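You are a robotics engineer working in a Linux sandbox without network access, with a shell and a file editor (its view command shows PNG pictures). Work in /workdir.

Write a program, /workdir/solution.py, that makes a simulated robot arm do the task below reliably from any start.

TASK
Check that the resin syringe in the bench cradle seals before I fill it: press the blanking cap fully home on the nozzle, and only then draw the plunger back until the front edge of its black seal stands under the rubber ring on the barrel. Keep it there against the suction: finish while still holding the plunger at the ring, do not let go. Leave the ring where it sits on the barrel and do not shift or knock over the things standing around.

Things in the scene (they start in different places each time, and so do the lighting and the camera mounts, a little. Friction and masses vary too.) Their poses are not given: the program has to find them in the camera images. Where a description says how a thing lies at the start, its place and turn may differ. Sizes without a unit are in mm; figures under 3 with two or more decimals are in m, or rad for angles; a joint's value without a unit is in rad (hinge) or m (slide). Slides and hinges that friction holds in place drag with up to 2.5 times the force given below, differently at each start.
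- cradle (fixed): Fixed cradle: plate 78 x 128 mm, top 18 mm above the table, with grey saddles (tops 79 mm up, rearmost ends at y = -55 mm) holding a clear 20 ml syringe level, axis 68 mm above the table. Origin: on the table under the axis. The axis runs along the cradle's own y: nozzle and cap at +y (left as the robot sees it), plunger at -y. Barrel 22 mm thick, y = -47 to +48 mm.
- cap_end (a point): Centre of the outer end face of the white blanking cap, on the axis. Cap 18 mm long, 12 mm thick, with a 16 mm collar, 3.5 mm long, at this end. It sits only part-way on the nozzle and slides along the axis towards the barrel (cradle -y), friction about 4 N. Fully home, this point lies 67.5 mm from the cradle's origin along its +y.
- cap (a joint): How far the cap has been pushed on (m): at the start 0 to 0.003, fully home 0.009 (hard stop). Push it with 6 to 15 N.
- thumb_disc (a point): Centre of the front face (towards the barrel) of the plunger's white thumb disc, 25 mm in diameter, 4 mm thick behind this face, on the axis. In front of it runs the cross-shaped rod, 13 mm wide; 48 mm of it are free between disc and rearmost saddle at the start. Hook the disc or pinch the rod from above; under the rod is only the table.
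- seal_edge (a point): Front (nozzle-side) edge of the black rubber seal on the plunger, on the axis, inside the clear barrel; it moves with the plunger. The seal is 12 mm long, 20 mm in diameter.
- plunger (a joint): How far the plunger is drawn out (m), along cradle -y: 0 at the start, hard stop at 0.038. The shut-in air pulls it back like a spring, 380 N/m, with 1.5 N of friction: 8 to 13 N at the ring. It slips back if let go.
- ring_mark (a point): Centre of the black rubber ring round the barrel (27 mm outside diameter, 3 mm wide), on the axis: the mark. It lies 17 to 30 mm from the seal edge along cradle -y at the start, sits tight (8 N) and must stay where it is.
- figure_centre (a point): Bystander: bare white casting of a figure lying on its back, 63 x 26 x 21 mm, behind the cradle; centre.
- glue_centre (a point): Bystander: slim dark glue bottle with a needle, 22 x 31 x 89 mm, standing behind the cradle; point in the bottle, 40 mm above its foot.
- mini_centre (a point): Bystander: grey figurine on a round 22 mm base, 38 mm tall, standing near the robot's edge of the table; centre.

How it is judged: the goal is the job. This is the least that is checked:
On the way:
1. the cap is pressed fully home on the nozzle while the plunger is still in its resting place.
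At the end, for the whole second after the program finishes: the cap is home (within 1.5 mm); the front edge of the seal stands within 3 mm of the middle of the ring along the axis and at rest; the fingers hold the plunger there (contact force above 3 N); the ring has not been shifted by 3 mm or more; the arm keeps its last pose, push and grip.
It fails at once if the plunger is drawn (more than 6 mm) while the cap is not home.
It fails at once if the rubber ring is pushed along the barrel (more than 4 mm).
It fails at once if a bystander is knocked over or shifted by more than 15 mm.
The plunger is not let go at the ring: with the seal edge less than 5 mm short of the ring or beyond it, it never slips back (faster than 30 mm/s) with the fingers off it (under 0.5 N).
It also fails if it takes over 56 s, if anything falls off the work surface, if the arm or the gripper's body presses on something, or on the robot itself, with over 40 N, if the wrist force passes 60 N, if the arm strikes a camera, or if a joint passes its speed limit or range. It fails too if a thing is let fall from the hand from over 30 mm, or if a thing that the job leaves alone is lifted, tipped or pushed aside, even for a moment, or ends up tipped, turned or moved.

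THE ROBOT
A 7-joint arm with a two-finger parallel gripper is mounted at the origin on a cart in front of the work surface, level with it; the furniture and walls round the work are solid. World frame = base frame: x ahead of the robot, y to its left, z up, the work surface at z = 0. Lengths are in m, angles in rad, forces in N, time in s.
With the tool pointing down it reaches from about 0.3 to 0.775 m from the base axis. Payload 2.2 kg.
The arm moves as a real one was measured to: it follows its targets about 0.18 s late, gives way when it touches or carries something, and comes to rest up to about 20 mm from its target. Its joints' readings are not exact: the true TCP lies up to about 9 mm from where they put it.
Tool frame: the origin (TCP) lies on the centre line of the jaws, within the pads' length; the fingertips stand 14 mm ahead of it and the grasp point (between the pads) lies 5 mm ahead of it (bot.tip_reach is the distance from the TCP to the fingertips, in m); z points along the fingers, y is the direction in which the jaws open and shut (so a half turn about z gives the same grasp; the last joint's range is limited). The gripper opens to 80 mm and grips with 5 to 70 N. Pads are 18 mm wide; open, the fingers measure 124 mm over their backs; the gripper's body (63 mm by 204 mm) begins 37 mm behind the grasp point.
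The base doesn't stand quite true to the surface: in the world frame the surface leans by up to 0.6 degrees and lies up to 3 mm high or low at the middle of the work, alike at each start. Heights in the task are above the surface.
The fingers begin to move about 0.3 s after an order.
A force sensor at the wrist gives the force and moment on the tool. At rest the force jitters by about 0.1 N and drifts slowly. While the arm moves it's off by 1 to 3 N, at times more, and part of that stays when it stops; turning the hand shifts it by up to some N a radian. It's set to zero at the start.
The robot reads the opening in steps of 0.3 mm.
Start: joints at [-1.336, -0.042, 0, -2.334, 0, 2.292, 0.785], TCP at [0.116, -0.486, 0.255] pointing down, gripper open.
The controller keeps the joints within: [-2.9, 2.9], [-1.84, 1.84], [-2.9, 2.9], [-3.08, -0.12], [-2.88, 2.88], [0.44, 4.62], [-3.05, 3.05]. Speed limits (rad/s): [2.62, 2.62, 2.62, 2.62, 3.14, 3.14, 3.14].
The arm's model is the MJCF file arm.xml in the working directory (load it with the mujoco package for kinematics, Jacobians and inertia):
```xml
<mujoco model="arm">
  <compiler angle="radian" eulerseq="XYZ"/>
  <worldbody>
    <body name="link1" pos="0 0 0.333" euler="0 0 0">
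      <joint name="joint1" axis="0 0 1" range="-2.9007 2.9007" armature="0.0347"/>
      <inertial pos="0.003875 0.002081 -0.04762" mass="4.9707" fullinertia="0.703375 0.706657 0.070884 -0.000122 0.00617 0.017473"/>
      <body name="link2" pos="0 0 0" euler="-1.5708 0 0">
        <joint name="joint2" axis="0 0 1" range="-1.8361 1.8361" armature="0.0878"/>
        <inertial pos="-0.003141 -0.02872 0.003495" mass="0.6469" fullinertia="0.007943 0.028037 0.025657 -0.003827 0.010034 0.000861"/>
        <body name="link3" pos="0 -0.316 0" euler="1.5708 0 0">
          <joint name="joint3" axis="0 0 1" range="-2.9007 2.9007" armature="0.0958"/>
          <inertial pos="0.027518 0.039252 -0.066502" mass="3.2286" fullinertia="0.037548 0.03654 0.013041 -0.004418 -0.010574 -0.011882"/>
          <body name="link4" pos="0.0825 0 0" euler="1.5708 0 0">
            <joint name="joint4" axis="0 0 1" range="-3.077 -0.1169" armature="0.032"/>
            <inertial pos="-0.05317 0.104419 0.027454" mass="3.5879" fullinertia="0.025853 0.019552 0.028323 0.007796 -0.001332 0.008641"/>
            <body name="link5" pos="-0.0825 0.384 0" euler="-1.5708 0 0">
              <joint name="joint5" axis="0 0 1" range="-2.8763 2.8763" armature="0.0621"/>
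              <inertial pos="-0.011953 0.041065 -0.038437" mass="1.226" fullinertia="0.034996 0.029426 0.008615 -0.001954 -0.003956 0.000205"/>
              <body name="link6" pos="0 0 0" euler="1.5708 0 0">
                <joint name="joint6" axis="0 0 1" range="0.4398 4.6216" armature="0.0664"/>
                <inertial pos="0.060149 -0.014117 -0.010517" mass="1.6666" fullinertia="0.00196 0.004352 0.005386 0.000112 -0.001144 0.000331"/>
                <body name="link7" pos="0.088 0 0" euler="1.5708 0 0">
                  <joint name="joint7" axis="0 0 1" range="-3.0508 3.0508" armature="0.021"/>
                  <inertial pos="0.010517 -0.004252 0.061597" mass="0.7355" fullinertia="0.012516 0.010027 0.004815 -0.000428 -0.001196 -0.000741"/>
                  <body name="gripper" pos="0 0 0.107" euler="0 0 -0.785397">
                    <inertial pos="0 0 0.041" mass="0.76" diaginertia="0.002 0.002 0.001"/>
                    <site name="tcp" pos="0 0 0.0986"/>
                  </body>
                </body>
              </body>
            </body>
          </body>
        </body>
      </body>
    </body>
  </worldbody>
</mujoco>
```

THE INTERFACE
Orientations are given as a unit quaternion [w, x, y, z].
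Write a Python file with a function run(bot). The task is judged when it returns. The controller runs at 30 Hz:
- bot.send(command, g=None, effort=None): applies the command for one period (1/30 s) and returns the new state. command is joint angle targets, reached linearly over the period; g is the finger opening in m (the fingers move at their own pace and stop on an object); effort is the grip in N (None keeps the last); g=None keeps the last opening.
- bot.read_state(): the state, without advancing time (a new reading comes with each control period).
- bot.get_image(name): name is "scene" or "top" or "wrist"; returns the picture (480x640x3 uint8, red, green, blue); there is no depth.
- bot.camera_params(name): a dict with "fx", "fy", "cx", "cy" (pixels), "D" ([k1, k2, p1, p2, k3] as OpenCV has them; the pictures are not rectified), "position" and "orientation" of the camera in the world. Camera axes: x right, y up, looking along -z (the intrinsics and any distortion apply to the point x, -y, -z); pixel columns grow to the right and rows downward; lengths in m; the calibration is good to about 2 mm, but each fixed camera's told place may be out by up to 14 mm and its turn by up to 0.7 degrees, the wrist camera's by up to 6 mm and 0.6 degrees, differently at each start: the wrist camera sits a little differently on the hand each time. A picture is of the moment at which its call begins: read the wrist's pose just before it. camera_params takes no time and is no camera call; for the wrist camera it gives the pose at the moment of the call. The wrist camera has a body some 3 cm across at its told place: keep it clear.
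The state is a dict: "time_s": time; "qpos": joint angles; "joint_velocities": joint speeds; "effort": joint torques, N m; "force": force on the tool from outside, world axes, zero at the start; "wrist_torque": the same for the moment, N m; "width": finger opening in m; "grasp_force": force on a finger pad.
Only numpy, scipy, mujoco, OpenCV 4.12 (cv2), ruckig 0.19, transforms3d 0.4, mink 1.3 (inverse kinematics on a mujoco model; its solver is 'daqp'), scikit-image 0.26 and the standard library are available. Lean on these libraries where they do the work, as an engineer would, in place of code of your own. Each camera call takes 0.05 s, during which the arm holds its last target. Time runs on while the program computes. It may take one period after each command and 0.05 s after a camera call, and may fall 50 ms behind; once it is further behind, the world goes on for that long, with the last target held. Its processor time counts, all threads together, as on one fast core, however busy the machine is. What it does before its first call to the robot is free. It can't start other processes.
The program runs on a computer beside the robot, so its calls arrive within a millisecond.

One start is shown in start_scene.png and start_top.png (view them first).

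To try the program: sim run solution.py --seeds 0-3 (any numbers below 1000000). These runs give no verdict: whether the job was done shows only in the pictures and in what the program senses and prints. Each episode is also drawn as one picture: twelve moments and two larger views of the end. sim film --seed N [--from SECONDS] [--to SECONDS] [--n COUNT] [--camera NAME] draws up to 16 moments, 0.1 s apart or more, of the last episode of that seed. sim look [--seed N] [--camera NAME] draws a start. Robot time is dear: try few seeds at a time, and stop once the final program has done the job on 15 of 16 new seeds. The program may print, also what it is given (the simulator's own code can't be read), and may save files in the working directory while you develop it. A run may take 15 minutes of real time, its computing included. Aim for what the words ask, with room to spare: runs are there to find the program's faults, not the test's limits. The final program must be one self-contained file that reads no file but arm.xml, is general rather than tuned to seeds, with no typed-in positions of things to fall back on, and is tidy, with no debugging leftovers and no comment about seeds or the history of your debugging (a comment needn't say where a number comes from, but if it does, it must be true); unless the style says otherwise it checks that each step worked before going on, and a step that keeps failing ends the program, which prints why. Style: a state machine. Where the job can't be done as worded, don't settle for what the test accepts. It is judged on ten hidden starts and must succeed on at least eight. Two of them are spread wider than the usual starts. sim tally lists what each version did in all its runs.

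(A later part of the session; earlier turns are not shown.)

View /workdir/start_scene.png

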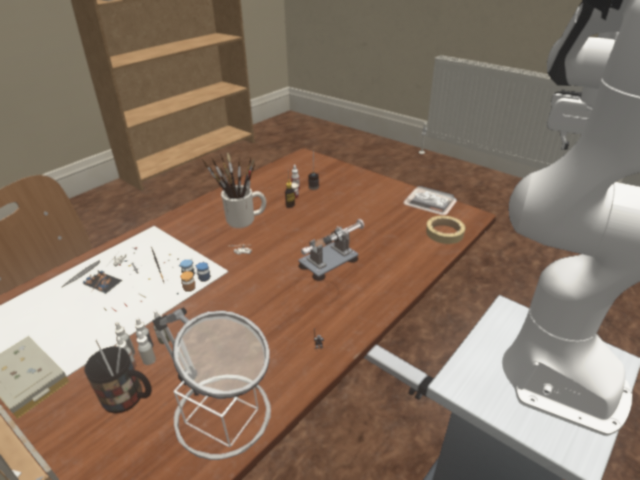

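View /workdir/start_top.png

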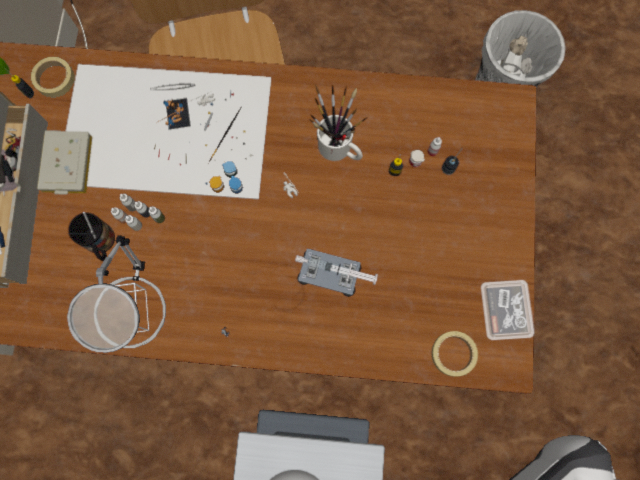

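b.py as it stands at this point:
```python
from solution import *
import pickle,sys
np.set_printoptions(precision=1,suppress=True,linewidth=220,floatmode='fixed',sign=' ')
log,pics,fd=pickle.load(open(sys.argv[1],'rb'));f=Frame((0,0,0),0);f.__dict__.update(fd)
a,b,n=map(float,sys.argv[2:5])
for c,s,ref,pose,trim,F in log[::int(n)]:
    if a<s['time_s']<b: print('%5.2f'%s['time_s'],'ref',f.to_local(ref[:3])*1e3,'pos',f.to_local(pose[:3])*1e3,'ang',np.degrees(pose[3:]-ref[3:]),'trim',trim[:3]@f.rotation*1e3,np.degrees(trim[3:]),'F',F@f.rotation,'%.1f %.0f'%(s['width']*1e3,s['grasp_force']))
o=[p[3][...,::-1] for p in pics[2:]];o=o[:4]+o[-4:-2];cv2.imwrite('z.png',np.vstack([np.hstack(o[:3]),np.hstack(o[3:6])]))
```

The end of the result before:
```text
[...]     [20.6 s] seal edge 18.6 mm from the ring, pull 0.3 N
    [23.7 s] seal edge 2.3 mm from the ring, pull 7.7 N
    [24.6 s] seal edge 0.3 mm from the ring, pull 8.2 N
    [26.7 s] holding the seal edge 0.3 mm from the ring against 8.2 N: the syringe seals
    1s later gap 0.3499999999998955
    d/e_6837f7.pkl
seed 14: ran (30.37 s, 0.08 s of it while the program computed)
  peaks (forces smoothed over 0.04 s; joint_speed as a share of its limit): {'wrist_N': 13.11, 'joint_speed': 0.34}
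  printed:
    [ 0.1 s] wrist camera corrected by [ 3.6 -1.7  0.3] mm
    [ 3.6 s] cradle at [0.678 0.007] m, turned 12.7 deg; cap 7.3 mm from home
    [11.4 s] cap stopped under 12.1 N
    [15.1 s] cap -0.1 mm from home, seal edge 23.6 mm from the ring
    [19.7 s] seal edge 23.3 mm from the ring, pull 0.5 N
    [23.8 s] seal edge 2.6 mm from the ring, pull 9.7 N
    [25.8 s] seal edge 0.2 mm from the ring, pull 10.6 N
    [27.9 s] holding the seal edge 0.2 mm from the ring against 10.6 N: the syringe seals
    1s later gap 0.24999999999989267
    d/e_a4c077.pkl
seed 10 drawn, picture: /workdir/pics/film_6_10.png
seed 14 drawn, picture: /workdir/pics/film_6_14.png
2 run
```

```bash
cd /workdir; python b.py d/e_6837f7.pkl 3 24 7 | cut -c1-175; sim film --seed 14 --from 3 --to 26 --n 12 --camera scene
```

View /workdir/pics/film_6_14.png

View /workdir/z.png

```text
 3.02 ref [-35.4  -6.1 138.6] pos [-29.9  -5.4 135.4] ang [ 0.0 -0.0  0.7] trim [ 7.2 -2.1  4.6] [-0.2  0.5  1.8] F [ 0.8 -0.1  0.0] 0.6 0
 3.26 ref [-35.4  -6.1 138.6] pos [-29.6  -7.1 135.4] ang [-0.0 -0.0  0.6] trim [ 7.2 -2.1  4.6] [-0.2  0.5  1.8] F [ 0.4 -0.1 -0.0] 0.6 0
 3.54 ref [-33.7  -1.5 134.6] pos [-29.6  -7.0 135.4] ang [-0.0 -0.0  0.6] trim [ 3.3 -1.4  6.8] [-0.2  0.5  1.4] F [ 0.1 -0.1  0.0] 0.6 0
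 3.77 ref [-22.7  29.4 107.7] pos [-30.8  -1.2 134.9] ang [-0.0  0.0  1.0] trim [ 1.8 -0.8  7.2] [-0.2  0.5  1.2] F [ 0.6 -0.7  0.8] 0.6 0
 4.01 ref [-7.0 73.2 69.5] pos [-30.1  28.3 114.2] ang [-0.2  0.8  1.7] trim [ 2.5  0.3  5.8] [-0.2  0.4  1.1] F [-0.3 -0.5  0.8] 0.6 0
 4.24 ref [  0.6  94.3  51.1] pos [-16.6  75.0  71.6] ang [-0.3  1.0  1.8] trim [ 5.4  2.6  2.8] [-0.1  0.2  0.7] F [-0.0  1.1 -0.4] 0.6 0
 4.47 ref [  1.0  95.4  50.2] pos [-1.4 99.5 43.7] ang [-0.2  0.6  0.9] trim [ 10.9   2.4   3.3] [ 0.0 -0.4 -0.4] F [ 0.0  0.7 -1.2] 0.6 0
 4.71 ref [  1.0  95.4  50.2] pos [  8.0  96.6  47.7] ang [-0.0 -0.3  0.1] trim [ 7.6 -0.3  8.0] [ 0.1 -0.4 -0.7] F [ 0.3 -0.4 -0.2] 0.6 0
 4.94 ref [  1.0  95.4  50.2] pos [  8.7  95.5  51.5] ang [ 0.0 -0.6  0.0] trim [ 0.9 -0.6  7.3] [ 0.1  0.1 -0.8] F [ 0.3  0.1  0.4] 0.6 0
 5.17 ref [  1.0  95.4  49.0] pos [  3.4  94.7  46.8] ang [-0.2  0.1  0.1] trim [-2.8 -0.1  8.7] [ 0.2  0.2 -0.8] F [-0.1 -0.0 -0.4] 0.6 0
 5.41 ref [  0.9  95.4  40.1] pos [  2.3  95.2  49.7] ang [-0.1  0.0  0.2] trim [-4.1  0.1  9.3] [ 0.3  0.1 -0.9] F [ 0.3  0.3  0.4] 0.6 0
 5.64 ref [  0.9  95.4  30.8] pos [-1.6 94.0 43.3] ang [-0.2  0.3  0.2] trim [-3.6  0.6  5.5] [ 0.5 -0.0 -1.1] F [-0.1  0.3  0.4] 0.6 0
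 5.88 ref [  0.9  95.5  21.5] pos [-2.4 93.9 30.0] ang [-0.2  0.1  0.1] trim [-1.5  1.7  2.8] [ 0.6 -0.2 -1.1] F [ 0.2  0.2 -0.1] 0.6 0
 6.11 ref [  0.9  95.5  12.1] pos [-3.2 93.8 18.5] ang [-0.2  0.2  0.1] trim [ 1.2  2.8  2.7] [ 0.7 -0.3 -1.2] F [-0.1  0.5  0.1] 0.6 0
 6.34 ref [  0.9  95.5   4.4] pos [-2.5 94.2 11.6] ang [-0.1  0.1  0.0] trim [ 3.9  3.9  2.0] [ 0.8 -0.4 -1.2] F [ 0.1  0.1  0.1] 0.6 0
 6.58 ref [  0.9  95.5   4.2] pos [-0.5 94.9  2.6] ang [-0.1  0.1 -0.0] trim [ 5.7  4.6  1.3] [ 0.9 -0.4 -1.2] F [ 0.2  0.2  0.0] 0.6 0
 6.81 ref [  0.9  95.5   4.2] pos [  1.6  95.7   1.9] ang [ 0.0 -0.1 -0.0] trim [ 6.1  4.8  3.5] [ 0.9 -0.4 -1.2] F [ 0.1  0.1  0.1] 0.6 0
 7.04 ref [  0.9  94.5   4.2] pos [  3.1  96.1   3.4] ang [ 0.1 -0.3 -0.0] trim [ 5.6  4.8  3.6] [ 0.9 -0.4 -1.2] F [ 0.0  0.0 -0.0] 0.6 0
 7.28 ref [  0.9  91.0   4.2] pos [  3.1  96.1   3.4] ang [ 0.1 -0.3 -0.0] trim [ 3.8  4.8  4.2] [ 0.8 -0.1 -1.2] F [-0.0 -0.0 -0.2] 0.6 0
 7.51 ref [  0.9  87.5   4.1] pos [  3.1  96.1   3.4] ang [ 0.1 -0.3 -0.0] trim [ 2.0  4.8  4.9] [ 0.7  0.1 -1.2] F [-0.1  0.0 -0.0] 0.6 0
 7.74 ref [  0.9  84.0   4.1] pos [  3.5  94.8   3.4] ang [ 0.1 -0.3 -0.2] trim [ 0.1  4.8  5.5] [ 0.6  0.4 -1.1] F [ 0.0 -0.0 -0.0] 0.6 0
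 7.97 ref [  0.9  80.5   4.1] pos [  3.4  91.7   2.4] ang [ 0.1 -0.2 -0.4] trim [-2.0  4.8  6.4] [ 0.6  0.6 -0.9] F [-0.1 -0.2  0.2] 0.6 0
 8.21 ref [  0.9  77.0   4.1] pos [  2.5  88.9   1.6] ang [-0.0 -0.0 -0.6] trim [-3.6  4.8  8.4] [ 0.6  0.7 -0.5] F [-0.2  0.3 -0.1] 0.6 0
 8.44 ref [  0.9  73.5   4.1] pos [  1.6  86.1   4.1] ang [-0.0  0.0 -0.7] trim [-4.5  4.8  9.4] [ 0.6  0.6  0.1] F [-0.1  0.2  0.1] 0.6 0
 8.68 ref [  0.9  70.0   4.1] pos [  0.9  83.8   4.7] ang [-0.0  0.1 -0.3] trim [-4.7  4.8  9.0] [ 0.6  0.6  0.4] F [ 1.1  2.9 -0.3] 0.6 2
 8.91 ref [  0.9  66.5   4.1] pos [  0.9  83.8   4.7] ang [-0.0  0.1 -0.1] trim [-4.7  4.8  8.5] [ 0.6  0.5  0.6] F [ 0.7  3.3  0.0] 0.6 2
 9.14 ref [  0.9  63.0   4.0] pos [  0.9  83.7   4.7] ang [-0.0  0.1 -0.0] trim [-4.7  4.8  8.1] [ 0.6  0.4  0.6] F [ 1.2  4.9  0.1] 0.6 3
 9.38 ref [  0.8  59.5   4.0] pos [  0.9  83.3   4.7] ang [ 0.1 -0.0  0.0] trim [-4.7  4.8  7.7] [ 0.6  0.4  0.6] F [ 1.3  5.9 -0.1] 0.6 3
 9.61 ref [  0.8  56.0   4.0] pos [  1.0  80.3   4.6] ang [ 0.0  0.0 -0.0] trim [-4.8  4.8  7.3] [ 0.6  0.4  0.6] F [ 1.1  6.1  0.1] 0.6 3
 9.84 ref [  0.8  52.5   4.0] pos [  1.0  76.6   4.6] ang [ 0.0  0.0 -0.0] trim [-4.9  4.8  6.9] [ 0.5  0.4  0.6] F [ 1.0  5.9  0.6] 0.6 4
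10.07 ref [  0.8  49.0   4.0] pos [  1.0  76.0   4.6] ang [ 0.1 -0.1  0.0] trim [-5.0  4.8  6.5] [ 0.4  0.5  0.6] F [ 1.3  7.9  0.5] 0.6 4
10.31 ref [  0.8  46.0   4.0] pos [  1.0  75.9   4.6] ang [ 0.2 -0.1  0.0] trim [-5.2  4.8  6.1] [ 0.3  0.6  0.6] F [ 1.6  9.2  0.5] 0.6 5
10.54 ref [  0.8  43.9   4.0] pos [  1.0  75.8   4.6] ang [ 0.2 -0.1  0.0] trim [-5.3  4.8  5.7] [ 0.1  0.6  0.6] F [  1.6  10.3   0.5] 0.6 5
10.78 ref [  0.8  42.3   4.0] pos [  1.0  75.8   4.6] ang [ 0.3 -0.1 -0.0] trim [-5.5  4.8  5.3] [-0.1  0.7  0.6] F [  1.8  11.0   0.7] 0.6 5
11.01 ref [  0.8  41.1   4.0] pos [  1.0  75.7   4.6] ang [ 0.3 -0.1 -0.0] trim [-5.6  4.8  5.0] [-0.3  0.8  0.6] F [  1.8  11.5   0.9] 0.6 6
11.24 ref [  0.8  40.2   4.0] pos [  1.0  75.7   4.5] ang [ 0.3 -0.1 -0.0] trim [-5.7  4.8  4.6] [-0.5  0.8  0.7] F [  1.9  11.8   0.9] 0.6 6
11.47 ref [  0.8  39.4   3.9] pos [  1.0  75.7   4.5] ang [ 0.3 -0.1 -0.0] trim [-5.9  4.8  4.2] [-0.8  0.9  0.7] F [  1.9  12.0   1.0] 0.6 6
11.71 ref [  0.8  43.4   4.0] pos [  1.0  75.7   4.5] ang [ 0.3 -0.1 -0.0] trim [-6.0  4.8  3.9] [-1.0  0.9  0.7] F [ 0.1 -0.0  0.0] 0.6 6
11.94 ref [  0.9  61.8   4.0] pos [  0.9  76.0   4.5] ang [ 0.3 -0.1  0.0] trim [-6.0  4.8  3.7] [-1.2  1.0  0.7] F [ 0.9 -3.7 -0.0] 0.6 3
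12.18 ref [  0.9  81.2   4.1] pos [-0.2 76.8  4.2] ang [-0.1  0.1  0.5] trim [-5.9  4.8  3.5] [-1.3  1.0  0.6] F [ -1.2 -11.5  -0.9] 0.6 0
12.41 ref [  0.9  95.0   4.2] pos [-4.7 87.0  3.6] ang [-0.2  0.5  0.9] trim [-3.9  4.8  3.7] [-1.2  0.8  0.2] F [ -1.7 -12.4  -1.2] 0.6 0
12.64 ref [  0.9  95.5   4.2] pos [ -5.4 101.4   5.0] ang [-0.1  0.2  0.5] trim [-0.8  4.8  3.8] [-1.1  0.6 -0.2] F [ -2.5 -11.6  -1.3] 0.6 0
12.88 ref [  0.9  95.5   5.4] pos [ -0.8 101.6   4.6] ang [-0.2 -0.0  0.3] trim [ 0.3  1.8  3.5] [-1.0  0.6 -0.3] F [ 0.2  0.1 -0.0] 0.6 0
13.11 ref [  0.9  95.5  23.6] pos [  0.2  96.8   3.8] ang [-0.3  0.0 -0.1] trim [ 1.1 -0.5  4.2] [-0.9  0.5 -0.4] F [-0.2 -0.1 -0.4] 0.6 0
13.34 ref [  1.0  95.4  46.4] pos [  2.1  96.6  17.6] ang [-0.3  0.0 -0.1] trim [ 1.0 -0.8  8.4] [-0.7  0.5 -0.3] F [-0.2 -0.2 -0.9] 0.6 0
13.57 ref [  1.0  95.3  50.2] pos [  4.5  97.1  51.4] ang [-0.3 -0.2 -0.2] trim [-0.9 -1.9 12.1] [-0.5  0.6 -0.2] F [ 0.0  0.0  0.0] 0.6 0
13.81 ref [-0.1 85.7 51.9] pos [  1.8  96.0  56.9] ang [-0.4  0.2 -0.2] trim [-3.4 -3.1  5.8] [-0.3  0.7 -0.1] F [ 0.0  0.3 -0.2] 0.6 0
14.04 ref [-4.2 49.2 58.5] pos [-2.4 84.9 48.1] ang [-0.7  0.9 -0.7] trim [-2.6 -4.0  5.8] [-0.1  0.5  0.0] F [-1.0  1.1 -1.3] 16.1 0
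14.28 ref [-9.0  6.4 66.3] pos [  0.2  45.1  54.1] ang [-0.7  0.7 -0.8] trim [-3.1 -5.5  6.9] [-0.0  0.3  0.1] F [ 0.2  0.3 -1.4] 35.1 0
14.51 ref [-11.1 -12.0  69.6] pos [-4.0 -4.0 65.9] ang [-0.6  0.6 -0.8] trim [-5.5 -6.3  8.2] [ 0.2  0.1  0.4] F [-0.4 -0.6 -0.7] 36.0 0
14.74 ref [-11.2 -12.8  69.7] pos [-11.9 -19.5  71.2] ang [-0.5  0.2 -0.2] trim [-7.3 -1.2  7.8] [ 0.6 -0.2  0.8] F [-0.5 -0.6 -0.8] 36.0 0
14.97 ref [-11.2 -12.8  69.7] pos [-15.1 -11.0  70.4] ang [-0.2  0.2  0.4] trim [-6.0  0.4  7.3] [ 0.7 -0.3  0.8] F [-0.3  0.7 -1.0] 36.0 0
15.26 ref [-11.2 -12.8  69.7] pos [-15.1 -10.7  70.4] ang [-0.1  0.2  0.4] trim [-5.6  0.1  7.2] [ 0.8 -0.3  0.7] F [ 0.0  0.0  0.0] 36.0 0
15.49 ref [ -9.4 -21.6  66.7] pos [-14.8 -11.8  70.5] ang [-0.1  0.1  0.3] trim [-2.6 -1.3  6.6] [ 0.9 -0.4  0.5] F [-0.1  0.3  0.1] 36.0 0
15.72 ref [ -3.9 -49.9  57.0] pos [-12.9 -23.1  69.7] ang [-0.1  0.1 -0.2] trim [-1.2 -2.4  5.7] [ 0.9 -0.4  0.5] F [-0.4  0.5  0.6] 36.0 0
15.96 ref [ -0.2 -68.8  50.4] pos [ -9.5 -54.5  59.3] ang [-0.2  0.1 -0.2] trim [ 1.1 -4.2  3.5] [ 1.0 -0.5  0.5] F [ 0.5  0.2  0.0] 36.0 0
16.19 ref [  0.0 -70.0  50.0] pos [ -4.4 -77.2  48.4] ang [-0.1  0.2 -0.2] trim [ 6.0 -1.4  2.8] [ 1.0 -0.6  0.7] F [ 0.2 -1.3 -0.3] 36.0 0
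16.43 ref [  0.0 -70.0  49.9] pos [  1.6 -70.1  49.2] ang [ 0.1 -0.4  0.3] trim [ 6.2  2.0  4.3] [ 1.0 -0.4  0.7] F [-0.1  0.2  0.2] 36.0 0
16.66 ref [ -0.0 -70.0  42.6] pos [  1.8 -67.7  49.5] ang [ 0.1 -0.4  0.5] trim [ 4.8  0.2  4.4] [ 0.9 -0.1  0.3] F [-0.2  0.2  0.2] 36.0 0
16.89 ref [ -0.0 -70.0  33.3] pos [ -0.0 -69.7  43.6] ang [ 0.1  0.1  0.3] trim [ 4.1 -0.6  2.3] [ 0.9  0.0 -0.0] F [-0.2  0.3  0.7] 36.0 0
17.12 ref [ -0.0 -70.0  23.9] pos [ -2.0 -69.9  30.4] ang [ 0.0  0.5  0.3] trim [ 5.3 -0.7  1.3] [ 0.9 -0.3 -0.2] F [-0.3  0.3 -0.0] 36.0 0
17.36 ref [ -0.0 -70.0  14.6] pos [ -1.6 -69.8  21.1] ang [ 0.0  0.2  0.3] trim [ 6.4 -0.8  1.7] [ 0.8 -0.4 -0.5] F [-0.5  0.1 -0.0] 36.0 0
17.59 ref [ -0.0 -70.0   5.6] pos [ -1.3 -69.8  13.5] ang [ 0.0  0.1  0.3] trim [ 7.5 -0.9  1.0] [ 0.8 -0.5 -0.7] F [-0.1  0.3  0.0] 36.0 0
17.82 ref [ -0.0 -70.0   4.0] pos [ -0.7 -69.9   3.2] ang [ 0.0  0.1  0.3] trim [ 8.2 -1.1  0.6] [ 0.8 -0.6 -1.0] F [-0.4 -0.0 -0.0] 36.0 0
18.06 ref [ -0.0 -70.0   4.0] pos [  0.8 -70.1   1.2] ang [ 0.0 -0.0  0.2] trim [ 8.2 -1.0  3.0] [ 0.7 -0.7 -1.2] F [-0.2  0.0  0.1] 36.0 0
18.29 ref [ -0.0 -70.0   4.0] pos [  2.4 -70.0   2.7] ang [ 0.1 -0.2  0.1] trim [ 6.5 -1.0  4.4] [ 0.7 -0.5 -1.3] F [-0.2 -0.1  0.0] 36.0 0
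18.52 ref [ -0.0 -70.0   4.0] pos [  2.4 -70.0   2.7] ang [ 0.1 -0.2  0.0] trim [ 4.6 -1.0  5.5] [ 0.6 -0.3 -1.3] F [-0.3 -0.0 -0.0] 36.0 0
18.76 ref [ -0.0 -70.0   4.0] pos [  2.4 -70.0   2.7] ang [ 0.1 -0.2  0.0] trim [ 2.6 -1.0  6.6] [ 0.6 -0.1 -1.3] F [-0.3  0.0  0.0] 36.0 0
18.99 ref [ -0.0 -70.0   4.0] pos [  2.4 -70.0   2.6] ang [ 0.1 -0.2 -0.0] trim [ 0.6 -1.1  7.7] [ 0.5  0.1 -1.3] F [-0.4 -0.1 -0.0] 36.0 0
19.23 ref [ -0.0 -70.0   4.0] pos [  2.4 -70.0   2.7] ang [ 0.1 -0.2 -0.0] trim [-1.3 -1.1  8.8] [ 0.5  0.3 -1.3] F [-0.4 -0.0 -0.0] 36.0 0
19.46 ref [ -0.0 -70.0   4.0] pos [  2.6 -70.0   3.3] ang [ 0.1 -0.3 -0.0] trim [-3.4 -1.1  9.6] [ 0.4  0.5 -1.3] F [-0.3  0.1  0.0] 36.0 0
19.69 ref [ -0.0 -70.0   4.0] pos [  1.5 -70.0   3.7] ang [ 0.1 -0.1 -0.0] trim [-3.7 -1.1  9.7] [ 0.4  0.5 -1.3] F [-0.4  0.1  0.0] 36.0 0
19.93 ref [ -0.0 -70.0   4.0] pos [  1.0 -70.1   3.8] ang [ 0.1 -0.1 -0.0] trim [-3.7 -1.1  9.7] [ 0.4  0.5 -1.3] F [-0.0 -0.0  0.0] 36.0 0
20.16 ref [ -0.0 -70.0   4.0] pos [  1.0 -70.1   3.7] ang [ 0.1 -0.1 -0.0] trim [-3.7 -1.1  9.7] [ 0.4  0.5 -1.3] F [-0.0  0.0 -0.1] 23.6 0
20.39 ref [ -0.0 -70.0   4.0] pos [ -0.0 -70.1   3.8] ang [ 0.0  0.1 -0.1] trim [-3.7 -1.1  9.7] [ 0.4  0.5 -1.3] F [ 3.2 -0.0 -3.8] 13.0 40
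20.68 ref [  0.1 -70.2   3.7] pos [ -0.0 -70.1   3.8] ang [-0.0  0.0 -0.0] trim [-5.4 -1.0 10.2] [ 0.3  0.6 -1.2] F [ 3.4  0.3 -3.2] 13.0 40
20.91 ref [  0.9 -72.7   3.0] pos [ -0.0 -70.1   3.8] ang [ 0.0 -0.0 -0.0] trim [-5.4 -1.0 10.2] [ 0.3  0.6 -1.1] F [ 3.3  0.3 -3.2] 13.0 40
21.14 ref [  1.6 -75.6   2.2] pos [ -0.0 -70.4   3.8] ang [-0.0 -0.0 -0.0] trim [-5.4 -2.7 10.2] [ 0.3  0.6 -1.1] F [ 3.2  1.7 -3.1] 13.0 40
21.38 ref [  2.1 -78.5   1.6] pos [  0.2 -73.5   3.8] ang [-0.0  0.0 -0.3] trim [-5.4 -5.2 10.2] [ 0.3  0.6 -1.0] F [ 0.6  2.7 -1.8] 13.0 40
21.61 ref [  2.0 -81.4   1.4] pos [  0.2 -76.0   3.7] ang [-0.0  0.0 -0.5] trim [-5.4 -7.6 10.2] [ 0.3  0.6 -0.7] F [-0.8  3.7 -0.2] 13.0 40
21.84 ref [  1.7 -84.3   1.5] pos [  0.3 -78.9   3.6] ang [-0.0  0.0 -0.4] trim [ -5.4 -10.5  10.2] [ 0.3  0.5 -0.3] F [-1.5  4.8  0.6] 13.0 40
22.07 ref [  1.2 -87.1   1.8] pos [  0.4 -82.4   3.6] ang [ 0.0  0.0 -0.3] trim [ -5.4 -12.7  10.2] [ 0.3  0.5 -0.0] F [-1.8  5.8  1.2] 13.0 40
22.31 ref [  0.9 -87.2   2.0] pos [  0.5 -84.8   3.6] ang [ 0.0  0.0 -0.2] trim [ -5.4 -15.0  10.2] [ 0.3  0.5  0.1] F [-1.2  6.9  0.9] 13.0 40
22.54 ref [  0.7 -87.2   2.2] pos [  0.5 -85.8   3.6] ang [ 0.0  0.0 -0.1] trim [ -5.4 -16.4  10.2] [ 0.3  0.5  0.3] F [-0.9  7.3  0.6] 13.0 40
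22.77 ref [  0.5 -87.2   2.3] pos [  0.5 -86.0   3.6] ang [ 0.0  0.0 -0.1] trim [ -5.4 -17.5  10.2] [ 0.3  0.4  0.3] F [-0.5  7.4  0.4] 13.0 40
23.01 ref [  0.4 -87.2   2.4] pos [  0.5 -86.6   3.6] ang [ 0.0  0.0 -0.1] trim [ -5.4 -18.2  10.2] [ 0.3  0.4  0.4] F [-0.6  7.6  0.3] 13.0 40
23.24 ref [  0.2 -87.2   2.4] pos [  0.5 -86.7   3.6] ang [ 0.0  0.0 -0.0] trim [ -5.4 -18.7  10.2] [ 0.3  0.4  0.4] F [-0.4  7.7  0.1] 13.0 40
23.48 ref [  0.2 -87.2   2.4] pos [  0.5 -86.9   3.6] ang [ 0.0  0.0 -0.0] trim [ -5.4 -19.0  10.2] [ 0.3  0.4  0.5] F [-0.3  7.7  0.1] 13.0 40
23.71 ref [  0.2 -87.2   2.4] pos [  0.5 -87.0   3.6] ang [ 0.0  0.0 -0.0] trim [ -5.4 -19.1  10.2] [ 0.3  0.4  0.5] F [-0.1  7.7 -0.0] 13.0 40
23.99 ref [  0.1 -89.2   2.4] pos [  0.5 -87.1   3.6] ang [ 0.0  0.0 -0.0] trim [ -5.4 -19.3  10.2] [ 0.3  0.3  0.5] F [-0.1  7.8 -0.1] 13.0 40
picture: /workdir/pics/part_0_14.png
```

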